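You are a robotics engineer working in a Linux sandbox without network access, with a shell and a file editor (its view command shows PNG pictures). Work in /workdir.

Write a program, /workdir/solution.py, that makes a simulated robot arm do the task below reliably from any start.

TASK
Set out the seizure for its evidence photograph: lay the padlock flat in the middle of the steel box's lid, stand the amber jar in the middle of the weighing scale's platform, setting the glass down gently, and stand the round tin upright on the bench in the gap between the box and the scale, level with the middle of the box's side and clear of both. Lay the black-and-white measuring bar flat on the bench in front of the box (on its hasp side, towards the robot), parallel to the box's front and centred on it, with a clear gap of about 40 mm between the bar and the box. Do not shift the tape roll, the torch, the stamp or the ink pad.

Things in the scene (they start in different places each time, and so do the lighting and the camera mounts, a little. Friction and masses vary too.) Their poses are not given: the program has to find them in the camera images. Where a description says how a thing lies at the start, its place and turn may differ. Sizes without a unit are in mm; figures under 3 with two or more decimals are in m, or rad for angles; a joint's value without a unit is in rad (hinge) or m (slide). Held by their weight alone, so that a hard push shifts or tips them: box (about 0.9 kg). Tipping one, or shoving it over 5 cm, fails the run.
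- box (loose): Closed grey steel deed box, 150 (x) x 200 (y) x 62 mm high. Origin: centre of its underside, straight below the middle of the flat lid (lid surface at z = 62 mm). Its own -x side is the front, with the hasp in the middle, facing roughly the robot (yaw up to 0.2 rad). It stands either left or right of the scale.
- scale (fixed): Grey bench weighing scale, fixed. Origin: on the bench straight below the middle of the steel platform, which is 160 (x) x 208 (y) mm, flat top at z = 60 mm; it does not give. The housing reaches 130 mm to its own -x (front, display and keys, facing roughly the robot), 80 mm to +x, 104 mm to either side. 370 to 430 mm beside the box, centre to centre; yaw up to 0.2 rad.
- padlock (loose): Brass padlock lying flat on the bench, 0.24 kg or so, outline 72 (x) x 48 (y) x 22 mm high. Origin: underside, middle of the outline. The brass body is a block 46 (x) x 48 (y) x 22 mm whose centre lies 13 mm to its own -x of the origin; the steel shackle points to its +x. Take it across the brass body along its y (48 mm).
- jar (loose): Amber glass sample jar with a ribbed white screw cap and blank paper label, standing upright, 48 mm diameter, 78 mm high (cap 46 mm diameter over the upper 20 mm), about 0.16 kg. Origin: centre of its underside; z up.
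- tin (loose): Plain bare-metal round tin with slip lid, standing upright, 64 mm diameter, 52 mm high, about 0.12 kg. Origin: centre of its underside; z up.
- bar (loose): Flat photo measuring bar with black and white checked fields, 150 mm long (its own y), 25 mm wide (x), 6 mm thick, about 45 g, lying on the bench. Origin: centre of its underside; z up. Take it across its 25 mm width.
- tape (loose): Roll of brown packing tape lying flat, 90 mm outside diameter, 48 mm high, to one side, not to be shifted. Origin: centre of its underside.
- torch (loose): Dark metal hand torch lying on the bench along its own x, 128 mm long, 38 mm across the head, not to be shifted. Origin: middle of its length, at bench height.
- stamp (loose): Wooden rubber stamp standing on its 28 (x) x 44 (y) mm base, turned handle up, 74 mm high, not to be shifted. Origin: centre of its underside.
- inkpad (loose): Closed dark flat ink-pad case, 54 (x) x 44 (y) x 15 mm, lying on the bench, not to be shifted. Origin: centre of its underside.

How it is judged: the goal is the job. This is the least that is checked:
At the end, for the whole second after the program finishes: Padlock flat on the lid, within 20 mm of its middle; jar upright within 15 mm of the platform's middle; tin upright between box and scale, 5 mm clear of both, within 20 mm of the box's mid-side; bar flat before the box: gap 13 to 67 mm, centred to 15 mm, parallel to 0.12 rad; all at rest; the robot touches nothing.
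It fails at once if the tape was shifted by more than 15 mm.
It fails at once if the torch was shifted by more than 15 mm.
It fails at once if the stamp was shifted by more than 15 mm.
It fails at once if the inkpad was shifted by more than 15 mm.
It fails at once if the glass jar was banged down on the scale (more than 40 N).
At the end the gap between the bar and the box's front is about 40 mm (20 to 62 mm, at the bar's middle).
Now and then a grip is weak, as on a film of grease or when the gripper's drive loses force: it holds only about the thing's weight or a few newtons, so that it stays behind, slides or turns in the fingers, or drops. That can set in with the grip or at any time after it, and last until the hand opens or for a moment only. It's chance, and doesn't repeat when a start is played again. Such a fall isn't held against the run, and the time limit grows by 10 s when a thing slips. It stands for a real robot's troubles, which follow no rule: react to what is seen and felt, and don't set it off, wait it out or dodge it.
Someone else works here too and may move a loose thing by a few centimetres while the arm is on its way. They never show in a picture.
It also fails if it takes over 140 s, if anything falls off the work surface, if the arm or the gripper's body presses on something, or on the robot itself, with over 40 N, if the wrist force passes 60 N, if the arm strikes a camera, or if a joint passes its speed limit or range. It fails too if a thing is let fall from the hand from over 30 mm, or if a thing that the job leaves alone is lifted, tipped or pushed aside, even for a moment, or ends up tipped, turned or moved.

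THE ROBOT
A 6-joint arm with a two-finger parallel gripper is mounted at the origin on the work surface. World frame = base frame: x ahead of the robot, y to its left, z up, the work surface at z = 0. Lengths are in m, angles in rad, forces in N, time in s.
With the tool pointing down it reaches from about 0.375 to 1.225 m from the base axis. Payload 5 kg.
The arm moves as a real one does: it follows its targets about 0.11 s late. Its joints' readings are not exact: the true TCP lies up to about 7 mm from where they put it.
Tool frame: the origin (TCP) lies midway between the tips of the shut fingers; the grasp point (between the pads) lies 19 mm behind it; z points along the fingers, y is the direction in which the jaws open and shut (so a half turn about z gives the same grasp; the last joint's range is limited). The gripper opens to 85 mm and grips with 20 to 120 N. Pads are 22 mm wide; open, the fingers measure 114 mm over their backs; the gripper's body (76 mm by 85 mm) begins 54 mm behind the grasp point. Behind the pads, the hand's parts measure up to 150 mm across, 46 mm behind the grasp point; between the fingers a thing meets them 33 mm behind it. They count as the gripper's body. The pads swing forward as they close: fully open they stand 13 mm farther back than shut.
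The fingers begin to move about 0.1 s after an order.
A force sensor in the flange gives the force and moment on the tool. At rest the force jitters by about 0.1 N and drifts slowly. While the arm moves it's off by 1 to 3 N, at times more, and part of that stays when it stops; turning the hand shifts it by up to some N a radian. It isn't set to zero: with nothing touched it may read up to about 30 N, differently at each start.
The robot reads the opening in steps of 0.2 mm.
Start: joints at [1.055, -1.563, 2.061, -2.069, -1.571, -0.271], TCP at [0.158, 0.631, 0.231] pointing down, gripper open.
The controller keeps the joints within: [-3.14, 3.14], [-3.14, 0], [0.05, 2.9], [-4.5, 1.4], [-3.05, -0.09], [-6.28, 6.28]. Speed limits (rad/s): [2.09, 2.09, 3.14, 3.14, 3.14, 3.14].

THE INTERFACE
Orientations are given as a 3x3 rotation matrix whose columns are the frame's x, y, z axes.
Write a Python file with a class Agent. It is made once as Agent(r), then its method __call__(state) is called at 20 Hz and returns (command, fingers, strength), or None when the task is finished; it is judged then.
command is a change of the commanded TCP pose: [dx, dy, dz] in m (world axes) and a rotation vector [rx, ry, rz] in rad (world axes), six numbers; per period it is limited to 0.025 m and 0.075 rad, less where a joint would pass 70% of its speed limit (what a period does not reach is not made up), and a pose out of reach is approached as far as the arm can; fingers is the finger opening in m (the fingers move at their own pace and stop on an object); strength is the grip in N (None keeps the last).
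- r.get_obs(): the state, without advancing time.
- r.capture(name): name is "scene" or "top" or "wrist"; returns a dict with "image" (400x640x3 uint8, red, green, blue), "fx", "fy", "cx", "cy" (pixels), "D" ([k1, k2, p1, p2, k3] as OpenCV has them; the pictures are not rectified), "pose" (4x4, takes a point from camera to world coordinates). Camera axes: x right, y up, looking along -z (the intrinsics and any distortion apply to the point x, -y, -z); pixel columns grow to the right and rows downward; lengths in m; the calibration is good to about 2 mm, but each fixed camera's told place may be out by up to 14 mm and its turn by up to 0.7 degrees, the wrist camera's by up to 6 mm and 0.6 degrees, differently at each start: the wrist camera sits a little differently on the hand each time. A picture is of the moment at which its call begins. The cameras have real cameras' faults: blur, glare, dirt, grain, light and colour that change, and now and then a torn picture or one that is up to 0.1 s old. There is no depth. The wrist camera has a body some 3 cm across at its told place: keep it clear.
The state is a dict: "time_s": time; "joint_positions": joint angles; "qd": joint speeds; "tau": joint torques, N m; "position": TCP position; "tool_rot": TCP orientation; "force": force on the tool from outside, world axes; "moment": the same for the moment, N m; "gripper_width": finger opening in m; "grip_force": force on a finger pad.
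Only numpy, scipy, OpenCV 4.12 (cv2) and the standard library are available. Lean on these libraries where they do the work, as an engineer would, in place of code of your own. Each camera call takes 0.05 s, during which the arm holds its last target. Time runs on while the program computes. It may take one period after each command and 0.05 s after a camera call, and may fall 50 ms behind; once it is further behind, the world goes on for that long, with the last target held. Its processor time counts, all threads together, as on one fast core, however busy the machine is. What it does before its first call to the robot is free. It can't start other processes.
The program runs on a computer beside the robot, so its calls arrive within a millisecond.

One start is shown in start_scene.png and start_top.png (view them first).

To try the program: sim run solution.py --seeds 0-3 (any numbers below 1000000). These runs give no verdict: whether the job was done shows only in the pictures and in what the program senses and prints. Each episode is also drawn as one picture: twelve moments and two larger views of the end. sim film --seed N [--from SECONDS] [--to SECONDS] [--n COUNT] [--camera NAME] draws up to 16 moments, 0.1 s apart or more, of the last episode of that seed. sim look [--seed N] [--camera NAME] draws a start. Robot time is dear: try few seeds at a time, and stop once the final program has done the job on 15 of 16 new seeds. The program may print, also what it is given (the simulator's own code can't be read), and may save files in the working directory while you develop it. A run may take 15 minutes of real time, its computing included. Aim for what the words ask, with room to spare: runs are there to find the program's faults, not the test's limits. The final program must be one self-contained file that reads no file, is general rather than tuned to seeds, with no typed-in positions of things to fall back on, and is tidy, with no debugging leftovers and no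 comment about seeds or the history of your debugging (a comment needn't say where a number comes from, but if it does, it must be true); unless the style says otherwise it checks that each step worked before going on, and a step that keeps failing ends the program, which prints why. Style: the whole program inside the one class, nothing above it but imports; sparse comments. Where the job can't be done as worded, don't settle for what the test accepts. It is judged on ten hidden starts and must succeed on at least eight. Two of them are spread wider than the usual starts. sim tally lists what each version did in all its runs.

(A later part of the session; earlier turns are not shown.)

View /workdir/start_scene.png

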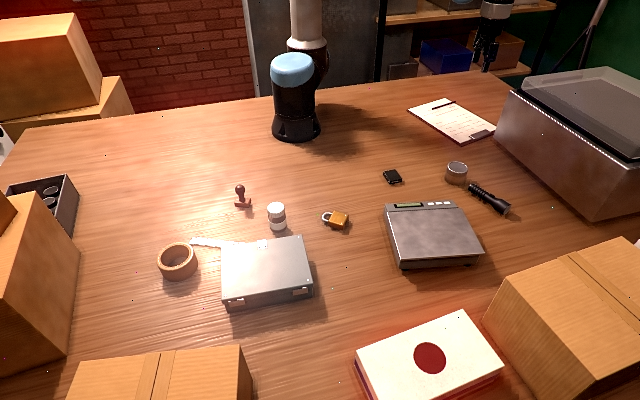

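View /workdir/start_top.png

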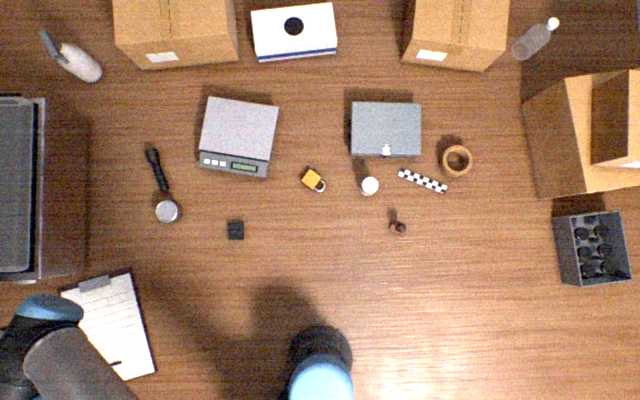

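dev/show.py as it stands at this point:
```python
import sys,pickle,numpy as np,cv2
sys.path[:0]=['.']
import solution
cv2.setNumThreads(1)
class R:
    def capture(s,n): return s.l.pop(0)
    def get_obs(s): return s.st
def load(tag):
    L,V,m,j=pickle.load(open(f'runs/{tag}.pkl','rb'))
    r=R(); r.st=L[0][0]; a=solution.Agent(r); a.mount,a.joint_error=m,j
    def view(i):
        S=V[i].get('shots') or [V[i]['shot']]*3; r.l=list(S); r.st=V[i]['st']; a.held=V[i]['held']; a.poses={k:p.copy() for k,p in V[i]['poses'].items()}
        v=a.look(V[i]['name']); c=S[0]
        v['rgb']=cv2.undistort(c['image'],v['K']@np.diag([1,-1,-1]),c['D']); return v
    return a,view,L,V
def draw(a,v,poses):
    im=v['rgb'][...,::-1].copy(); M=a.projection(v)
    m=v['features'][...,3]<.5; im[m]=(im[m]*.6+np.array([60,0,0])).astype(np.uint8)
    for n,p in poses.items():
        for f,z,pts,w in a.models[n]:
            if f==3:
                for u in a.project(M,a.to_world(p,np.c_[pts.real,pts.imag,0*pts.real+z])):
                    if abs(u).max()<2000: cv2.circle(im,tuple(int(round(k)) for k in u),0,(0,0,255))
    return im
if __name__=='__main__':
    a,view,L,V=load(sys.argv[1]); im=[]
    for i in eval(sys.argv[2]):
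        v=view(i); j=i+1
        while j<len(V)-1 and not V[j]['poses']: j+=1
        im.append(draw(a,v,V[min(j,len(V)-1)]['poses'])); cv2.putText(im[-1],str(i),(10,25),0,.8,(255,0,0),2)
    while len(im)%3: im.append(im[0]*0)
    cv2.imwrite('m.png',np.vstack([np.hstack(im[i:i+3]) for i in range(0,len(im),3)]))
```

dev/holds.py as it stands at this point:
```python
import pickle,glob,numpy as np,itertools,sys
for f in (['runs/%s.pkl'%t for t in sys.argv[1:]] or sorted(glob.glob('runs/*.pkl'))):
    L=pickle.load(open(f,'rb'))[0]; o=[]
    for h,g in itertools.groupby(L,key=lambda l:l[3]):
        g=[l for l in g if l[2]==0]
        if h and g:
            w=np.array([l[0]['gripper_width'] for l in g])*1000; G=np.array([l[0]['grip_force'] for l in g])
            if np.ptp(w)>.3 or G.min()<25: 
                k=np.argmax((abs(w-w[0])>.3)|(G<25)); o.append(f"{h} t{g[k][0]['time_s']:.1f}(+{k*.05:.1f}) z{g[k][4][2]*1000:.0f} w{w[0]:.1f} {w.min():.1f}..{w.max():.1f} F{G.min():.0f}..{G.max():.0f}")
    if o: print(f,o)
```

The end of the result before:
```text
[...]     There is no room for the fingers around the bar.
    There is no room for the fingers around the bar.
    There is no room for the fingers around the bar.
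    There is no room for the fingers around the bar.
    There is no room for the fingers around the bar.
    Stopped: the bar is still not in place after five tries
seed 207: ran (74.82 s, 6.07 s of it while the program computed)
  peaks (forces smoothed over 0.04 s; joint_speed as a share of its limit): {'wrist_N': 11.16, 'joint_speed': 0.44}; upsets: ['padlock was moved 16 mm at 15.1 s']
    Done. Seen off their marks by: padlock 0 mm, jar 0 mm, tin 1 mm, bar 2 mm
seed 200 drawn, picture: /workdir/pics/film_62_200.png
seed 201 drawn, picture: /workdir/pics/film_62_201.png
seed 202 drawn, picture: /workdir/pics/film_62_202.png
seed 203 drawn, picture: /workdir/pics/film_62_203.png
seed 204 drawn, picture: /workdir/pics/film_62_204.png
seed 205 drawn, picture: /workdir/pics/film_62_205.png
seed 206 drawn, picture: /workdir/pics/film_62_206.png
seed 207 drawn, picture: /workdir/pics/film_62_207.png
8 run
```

```bash
cd /workdir; (cat solution.py dev/wrap.py; printf '    def job(s):\n        yield from s.survey()\n') > dev/surv.py; sim run dev/surv.py --seeds 203,206 | grep "seed.*ran\|tag\|Stop" | tee /tmp/o; set -- $(grep -o 'tag [0-9]*' /tmp/o | cut -c5-); grep "find\|missing" runs/$1.txt; python3 dev/show.py $1 '[0,1,2,3,4,5,6,7,12]'; cp m.png m2.png;  grep "find\|missing" runs/$2.txt; python3 dev/show.py $2 '[0,1,2,3,4,5,6]'
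```

View /workdir/m2.png

View /workdir/pics/film_62_206.png

```text
seed 203: ran (33.54 s, 14.04 s of it while the program computed)
    tag 10411
    Stopped: could not find the bar, torch
seed 206: ran (15.68 s, 4.88 s of it while the program computed)
    tag 20929
9.40    find scale 0.9305 [ 0.63   -0.207   0.     -0.0288] d [   0. -207.]
9.40    find scale 0.6313 [ 0.645   0.18    0.     -0.1008] d [ 15. 180.]
9.40    find box 0.8162 [ 0.648   0.1815  0.     -0.1008] d [ 18.  181.5]
9.40    find box 1.0712 [ 0.6465  0.18    0.     -0.1008] d [ 16.5 180. ]
9.40    find bar 0.1911 [0.547  0.094  0.     0.0512] d [107.  94.]
9.40    find padlock 1.1258 [ 0.525  0.03   0.    -0.296] d [85. 30.]
9.40    find torch 0.6723 [ 0.569 -0.419  0.    -0.246] d [ 129. -419.]
9.40    find tape 0.8143 [0.571 0.438 0.    0.   ] d [131. 438.]
9.40    find jar 0.9346 [0.472 0.259 0.    0.5  ] d [ 32. 259.]
9.40    find tin 0.9025 [ 0.296 -0.349  0.     0.   ] d [-144. -349.]
9.40    find inkpad 0.6134 [ 0.408  0.196  0.    -0.26 ] d [-32. 196.]
9.40    find stamp 1.0407 [ 0.347 -0.253  0.     0.   ] d [ -93. -253.]
9.40 missing ['bar'] [ 2.2    -0.2213  4.2363 -4.8992  2.6347  3.5952] [ 0.      0.5361  1.358   1.8195 -0.2788  0.    ]
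23.35    find scale 1.3072 [ 0.6255 -0.2055  0.     -0.0192] d [  -4.5 -205.5]
23.35    find scale 0.7448 [ 0.6435  0.1785  0.     -0.1008] d [ 13.5 178.5]
23.35    find box 1.0999 [ 0.645   0.18    0.     -0.1104] d [ 15. 180.]
23.35    find box 1.0805 [ 0.6465  0.18    0.     -0.1104] d [ 16.5 180. ]
23.35    find bar 0.1599 [ 0.584  -0.419   0.      1.4656] d [ 144. -419.]
23.35    find padlock 1.2019 [ 0.526  0.029  0.    -0.304] d [86. 29.]
23.35    find torch 0.2672 [ 0.501 -0.405  0.    -0.198] d [  61. -405.]
23.35    find tape 0.8727 [0.57  0.437 0.    0.   ] d [130. 437.]
23.35    find jar 0.9457 [0.471 0.258 0.    0.58 ] d [ 31. 258.]
23.35    find tin 0.9413 [ 0.296 -0.349  0.     0.   ] d [-144. -349.]
23.35    find inkpad 0.6039 [ 0.409  0.195  0.    -0.26 ] d [-31. 195.]
23.35    find stamp 1.0664 [ 0.347 -0.253  0.     0.   ] d [ -93. -253.]
23.35 missing ['bar', 'torch'] [ 2.0381 -0.4615  4.5569 -4.7886  3.221   4.1667] [ 0.      1.1977  2.2187  2.4997 -0.1993  0.    ]
9.35    find scale 0.9191 [ 0.651  -0.2865  0.      0.1296] d [  21.  -286.5]
9.35    find scale 0.6462 [ 0.6495  0.1275  0.     -0.06  ] d [ 19.5 127.5]
9.35    find box 0.8002 [ 0.651   0.1275  0.     -0.06  ] d [ 21.  127.5]
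9.35    find box 0.978 [ 0.6495  0.126   0.     -0.0696] d [ 19.5 126. ]
9.35    find bar 0.7335 [ 0.49  -0.269  0.    -0.16 ] d [  50. -269.]
9.35    find padlock 1.1237 [0.518 0.29  0.    1.064] d [ 78. 290.]
9.35    find torch 0.5664 [ 0.581  0.48   0.    -0.078] d [141. 480.]
9.35    find tape 0.7645 [ 0.612 -0.469  0.     0.   ] d [ 172. -469.]
9.35    find jar 0.9293 [ 0.456 -0.116  0.    -0.16 ] d [  16. -116.]
9.35    find tin 0.9476 [0.476 0.113 0.    0.   ] d [ 36. 113.]
9.35    find inkpad 0.5489 [0.362  0.235  0.     0.3016] d [-78. 235.]
9.35    find stamp 0.8148 [ 0.358 -0.21   0.     0.   ] d [ -82. -210.]
9.35 missing [] [ 2.0777 -1.944   2.5973 -3.0255  3.7421 -2.4929] [ 0.      0.6387  1.8871  2.2263 -0.1836  0.    ]
```

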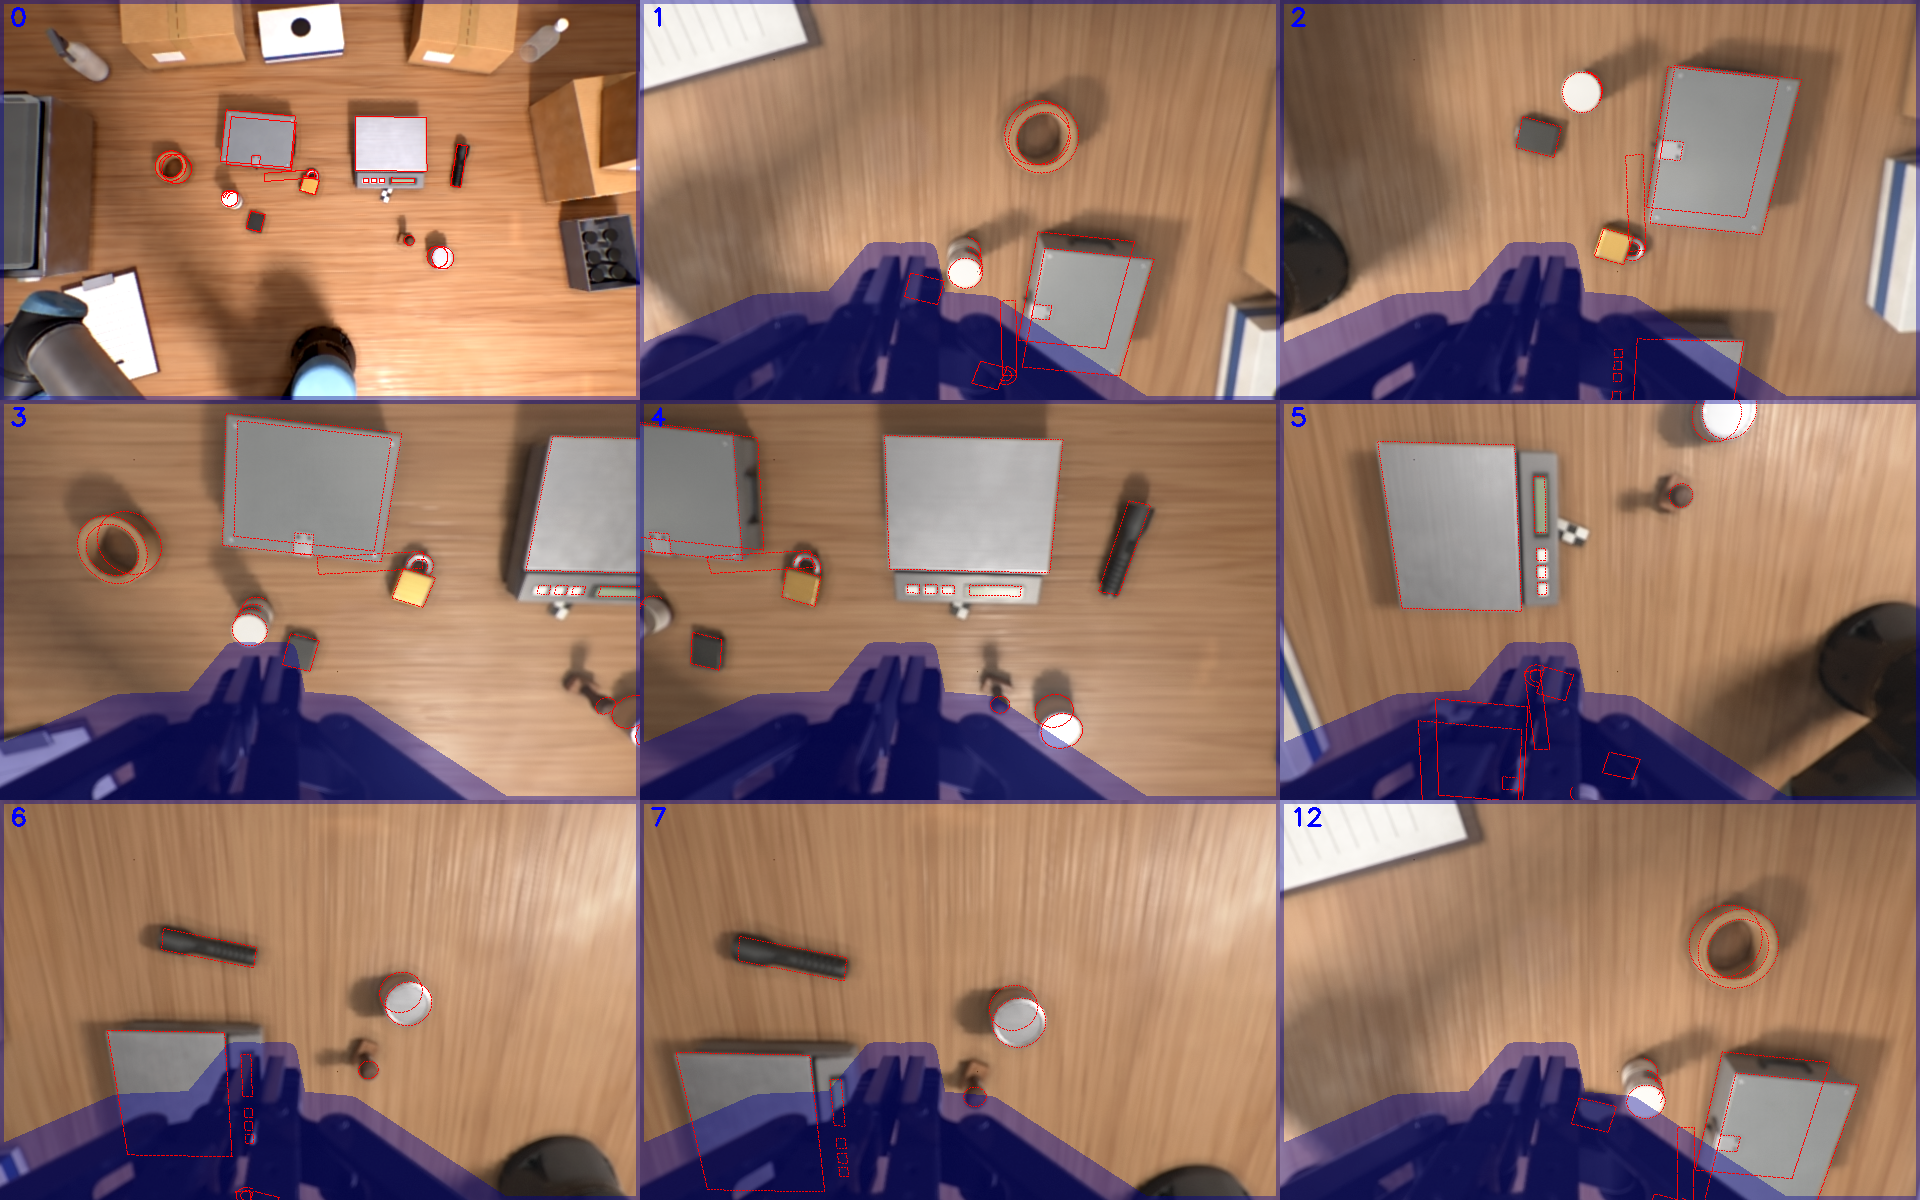

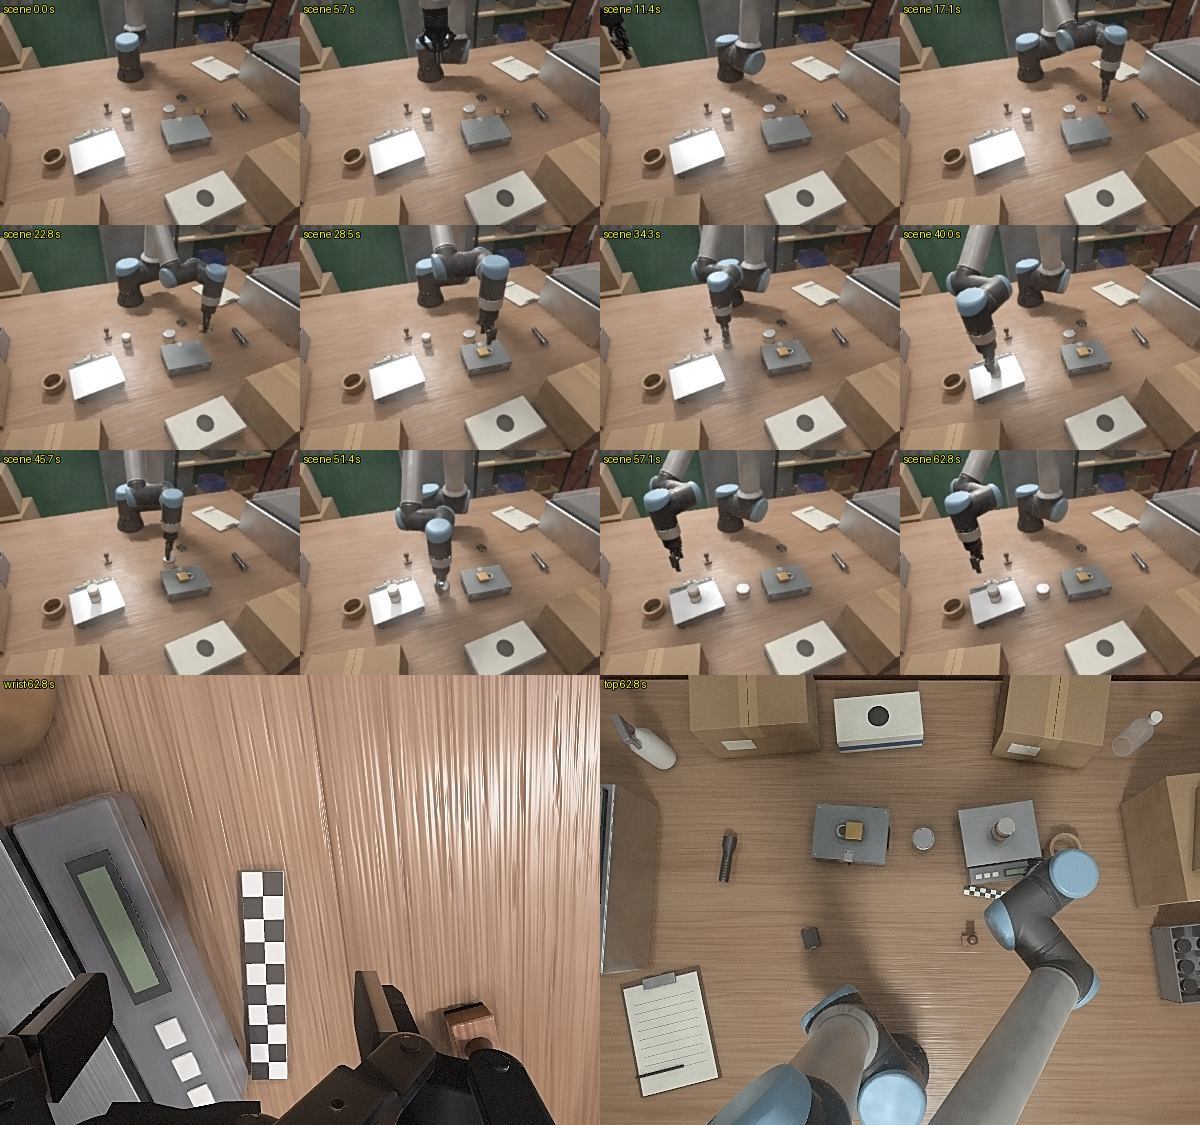

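```bash
cd /workdir; mkdir -p looks; time (for s in $(seq 1000 1119); do f=$(sim look --seed $s --camera top | awk '{print $2}'); mv $f looks/$s.png; done); python3 - <<'E'
import cv2,numpy as np,glob
F=sorted(glob.glob('looks/*.png'))
for k in range(2):
    im=[]
    for f in F[60*k:60*k+60]:
        i=cv2.imread(f)[90:280,150:490].copy(); cv2.putText(i,f[6:10],(3,185),0,.45,(255,0,0)); im.append(i)
    cv2.imwrite(f'l{k}.png',np.vstack([np.hstack(im[i:i+6]) for i in range(0,60,6)]))
E
```

View /workdir/l0.png

View /workdir/l1.png

```text

real	7m3.592s
user	0m4.659s
sys	0m1.302s
```

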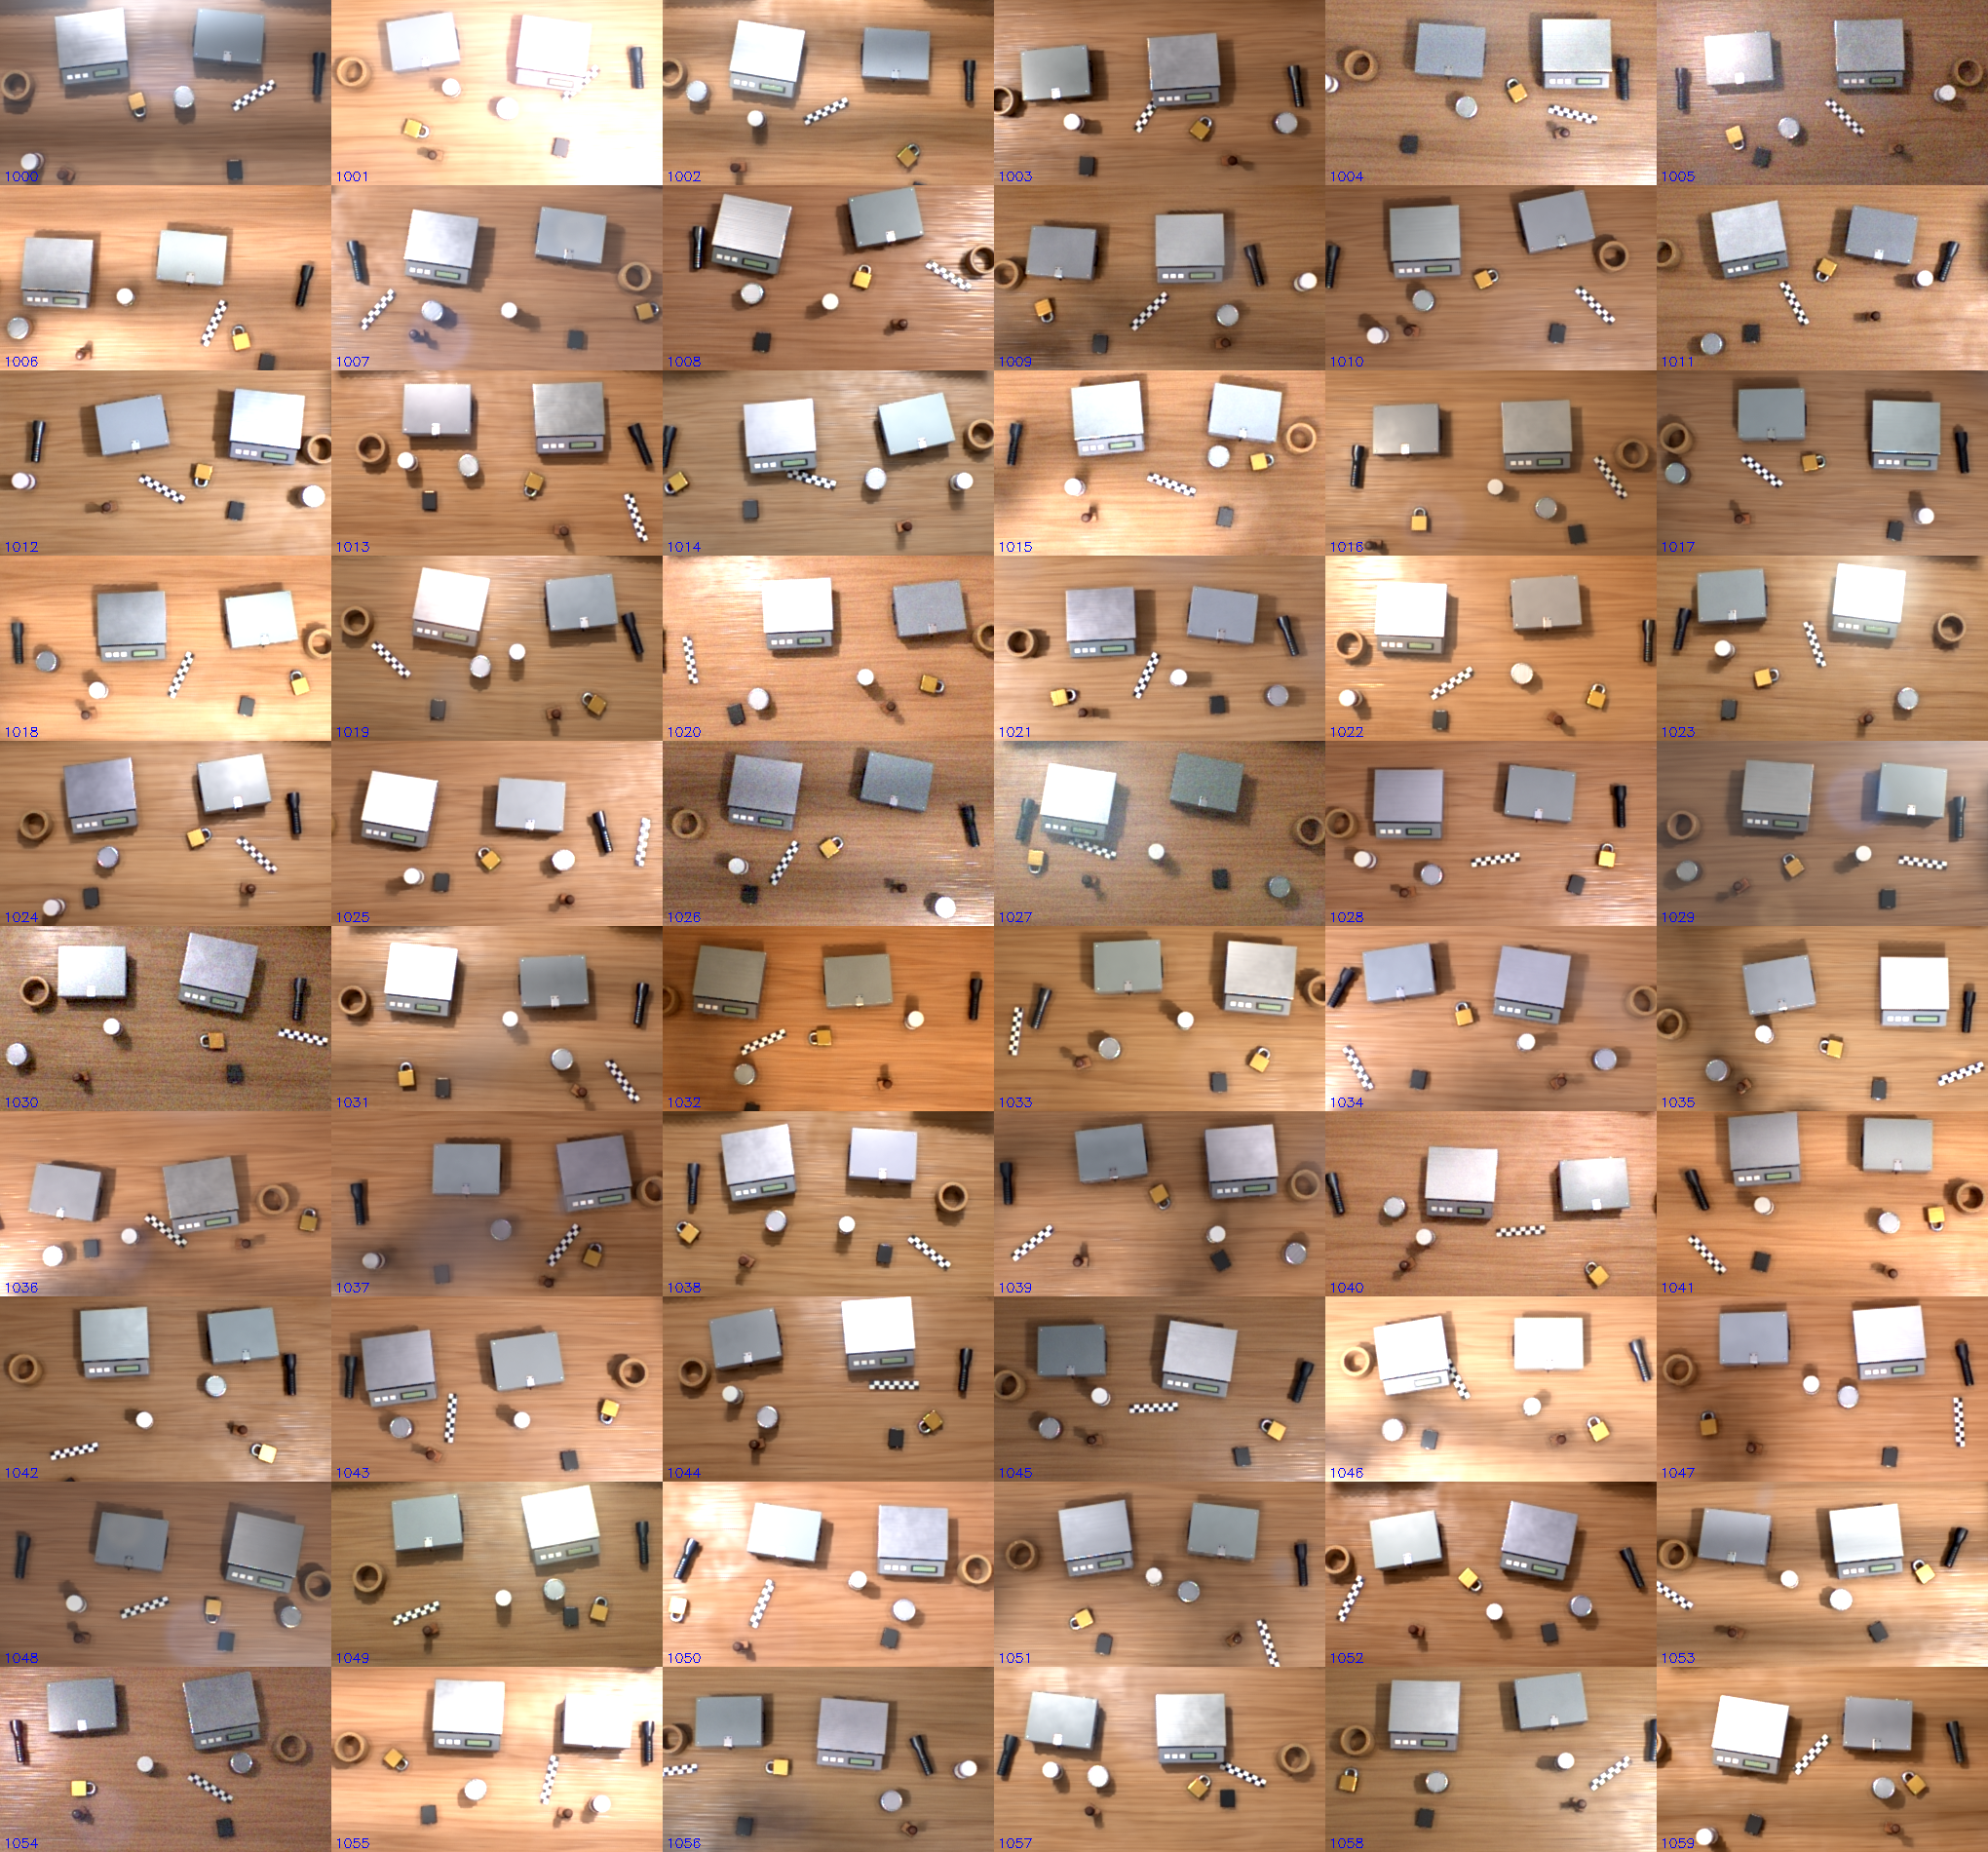

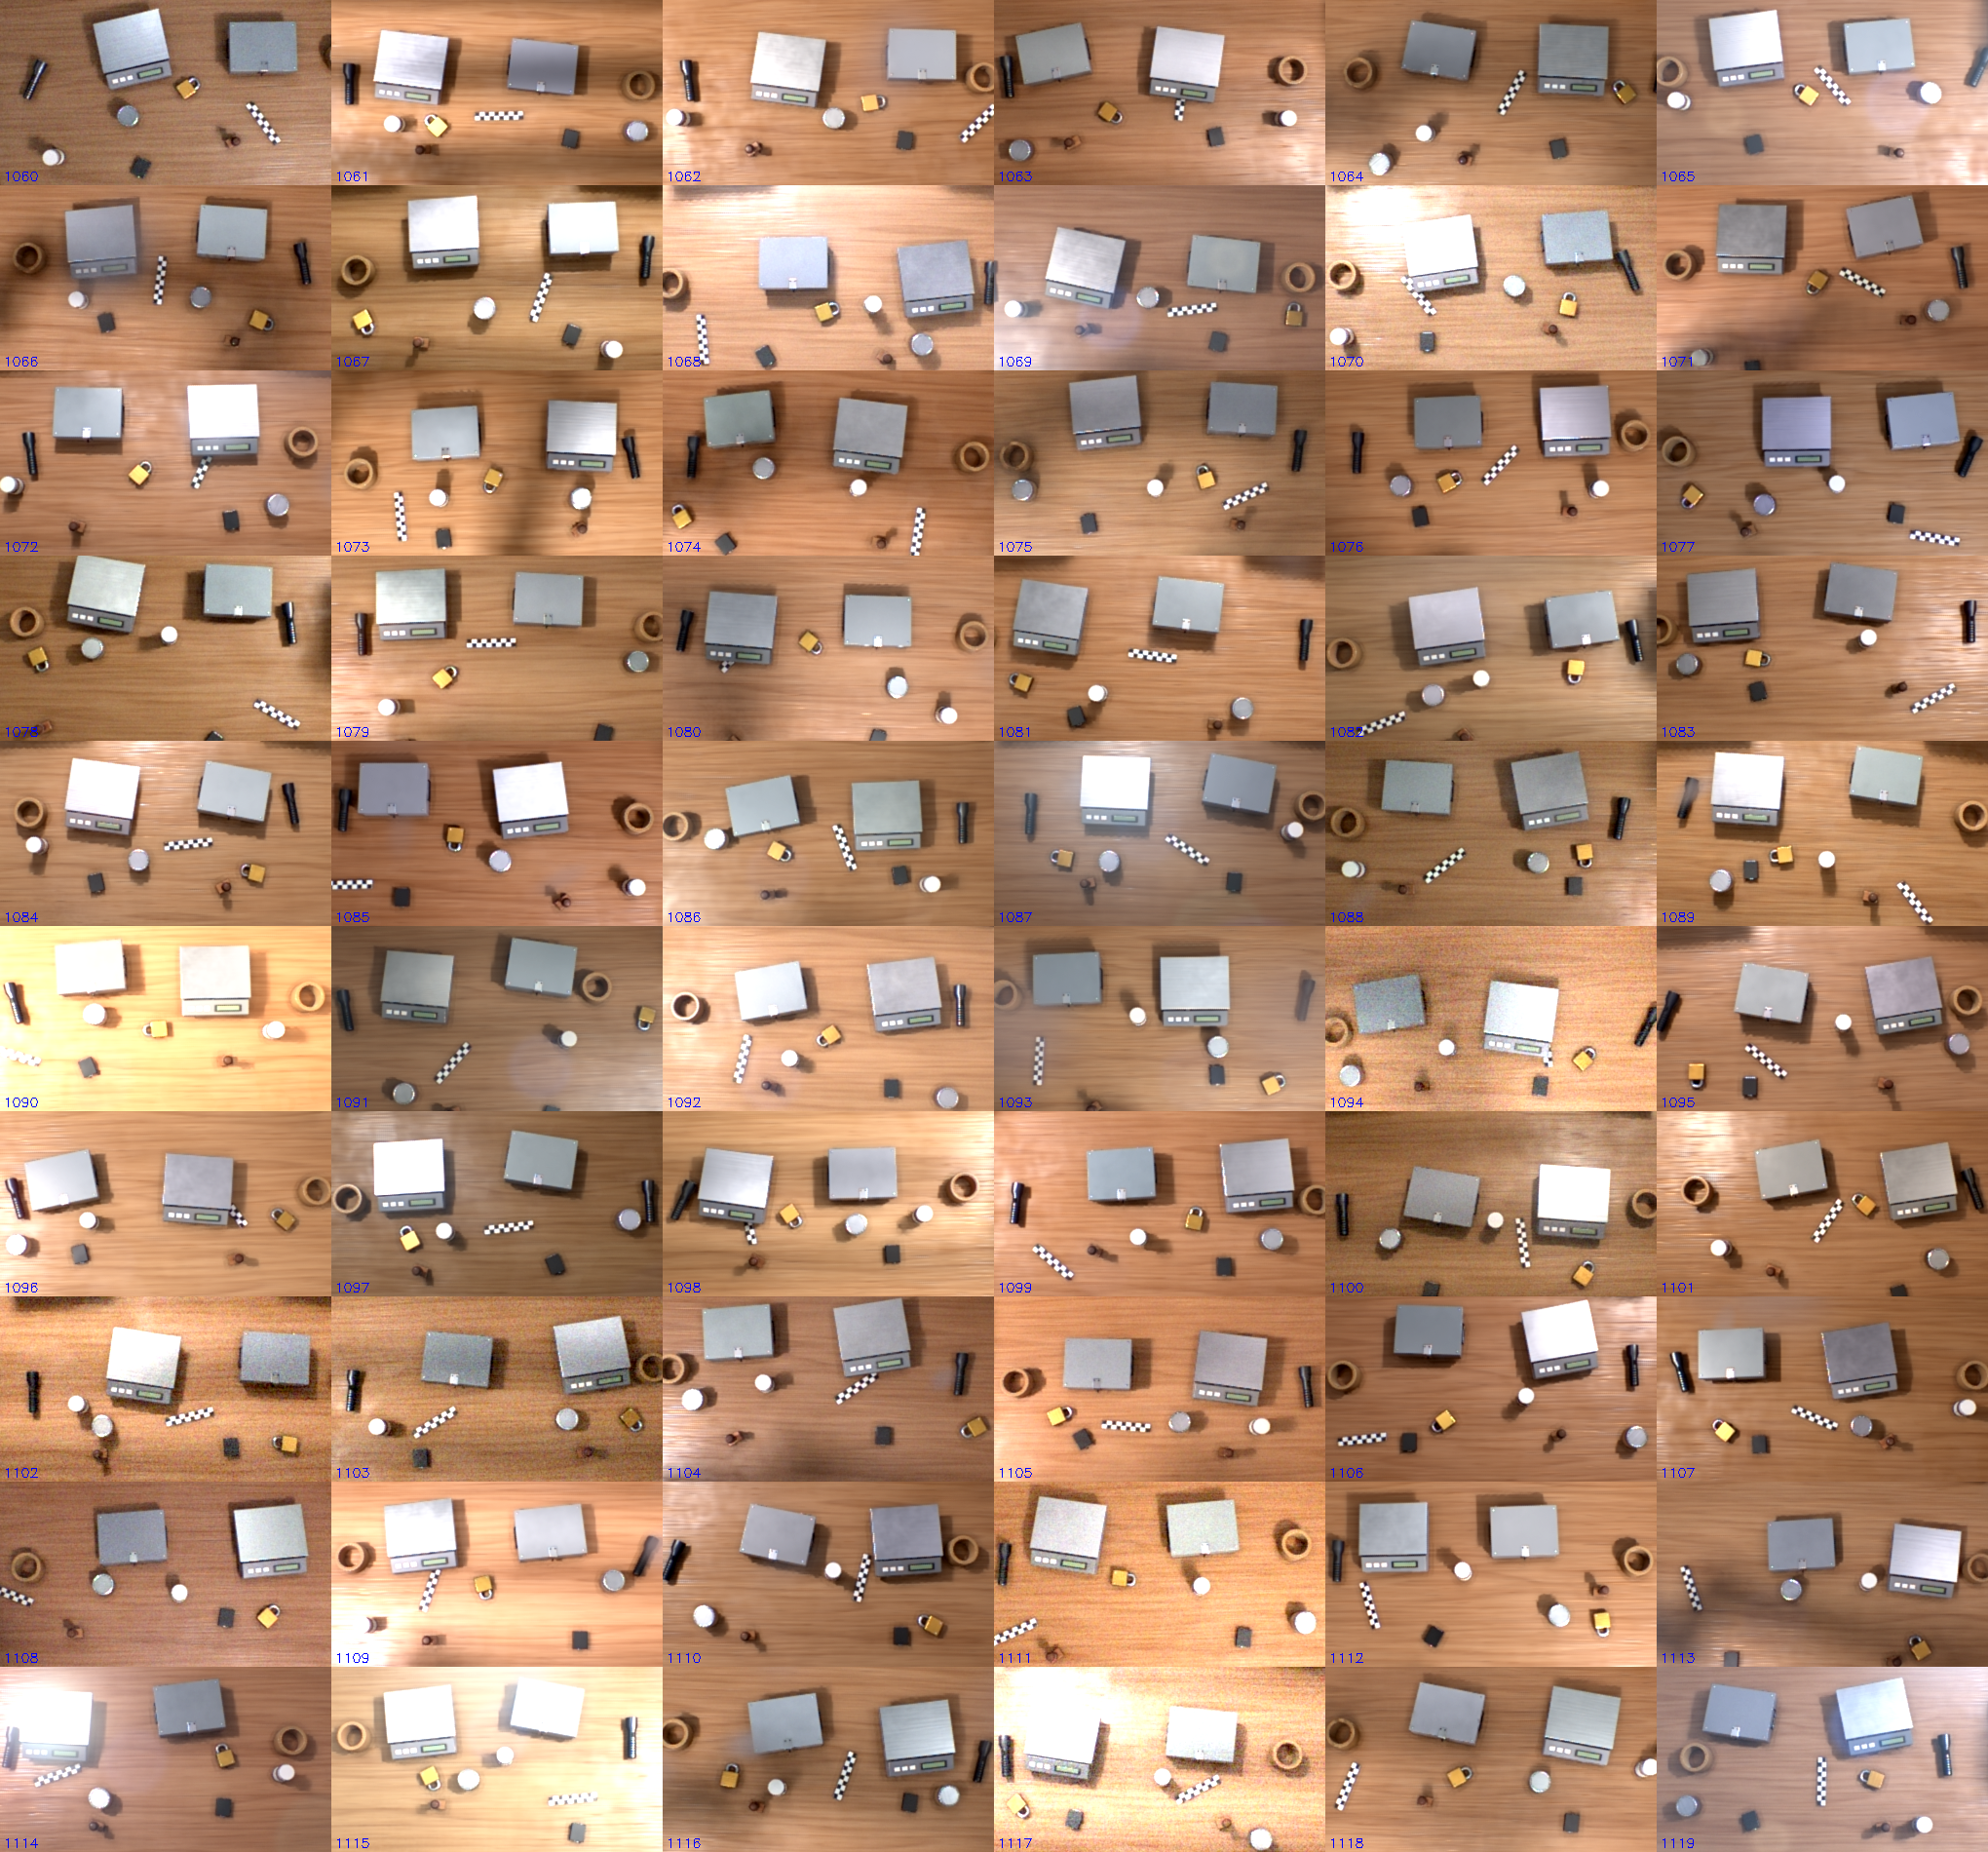

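```bash
cd /workdir; cat > dev/t8.py <<'E'
import sys,glob; sys.path[:0]=['dev']
from show import *
from multiprocessing import Pool
def one(f):
    a,view,L,V=load(f[5:-4]); out=[]
    if not V[-1]['poses']: return out
    p=V[-1]['poses']['scale']
    for i in range(1,len(V)):
        v=view(i); M=a.projection(v); cam=-np.linalg.solve(M[:,:3],M[:,3]); c=np.r_[a.turn(cam[:2]-p[:2],-p[3]),cam[2]]
        if np.abs(c[:2]).max()>.35: continue
        for kind,(ax,sg,o0) in enumerate([(0,-1,0.),(1,1,-.105),(1,-1,-.105)]):
            t=np.arange(.07,.19,.0005); z=.04 if sg*c[ax]<.13 else .01
            P=np.zeros((5,len(t),3)); P[...,ax]=sg*t; P[...,1-ax]=o0+np.linspace(-.01,.01,5)[:,None]; P[...,2]=z
            uv=a.project(M,a.to_world(p,P.reshape(-1,3))).reshape(5,-1,2).astype(np.float32)
            F=cv2.remap(v['features'],uv,None,1).mean(0)
            if F[:,3].min()<.99 or F[-20:,1].mean()>.3: continue
            g=F[:,1]; k=np.where(g>.5*(g[:20].mean()+g[-20:].mean()))[0]
            if len(k) and g[:20].mean()>.6: out.append((min(kind,1),sg*c[ax],c[2],t[k[-1]],z))
    return out
R=sum(Pool(4).map(one,glob.glob('runs/*.pkl')),[]); print(len(R))
ims=[]
for kind in (0,1):
    im=np.zeros((800,800),np.float32)
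    for k,cx,cz,t,z in R:
        if k==kind:
            pt=lambda zz:(int((t+(cx-t)*(zz-z)/(cz-z)-.07)*1e4),int(700-zz*1e4))
            l=np.zeros_like(im); cv2.line(l,pt(-.01),pt(.07),1.,2); im+=l
    im=cv2.cvtColor(np.clip(255-im*45,0,255).astype(np.uint8),cv2.COLOR_GRAY2BGR)
    for k in range(8):
        cv2.putText(im,str(70+10*k),(k*100,790),0,.5,(0,0,255)); cv2.putText(im,str(10*k),(0,700-k*100+12),0,.5,(0,0,255)); im[k*100,:]=(255,200,200); im[:,k*100]=(255,200,200)
    ims.append(im)
cv2.imwrite('m.png',np.hstack(ims))
E
OMP_NUM_THREADS=1 python3 dev/t8.py; sim look --seed 1098 --camera scene
```

View /workdir/m.png

```text
232
picture: /workdir/pics/look_131.png
```

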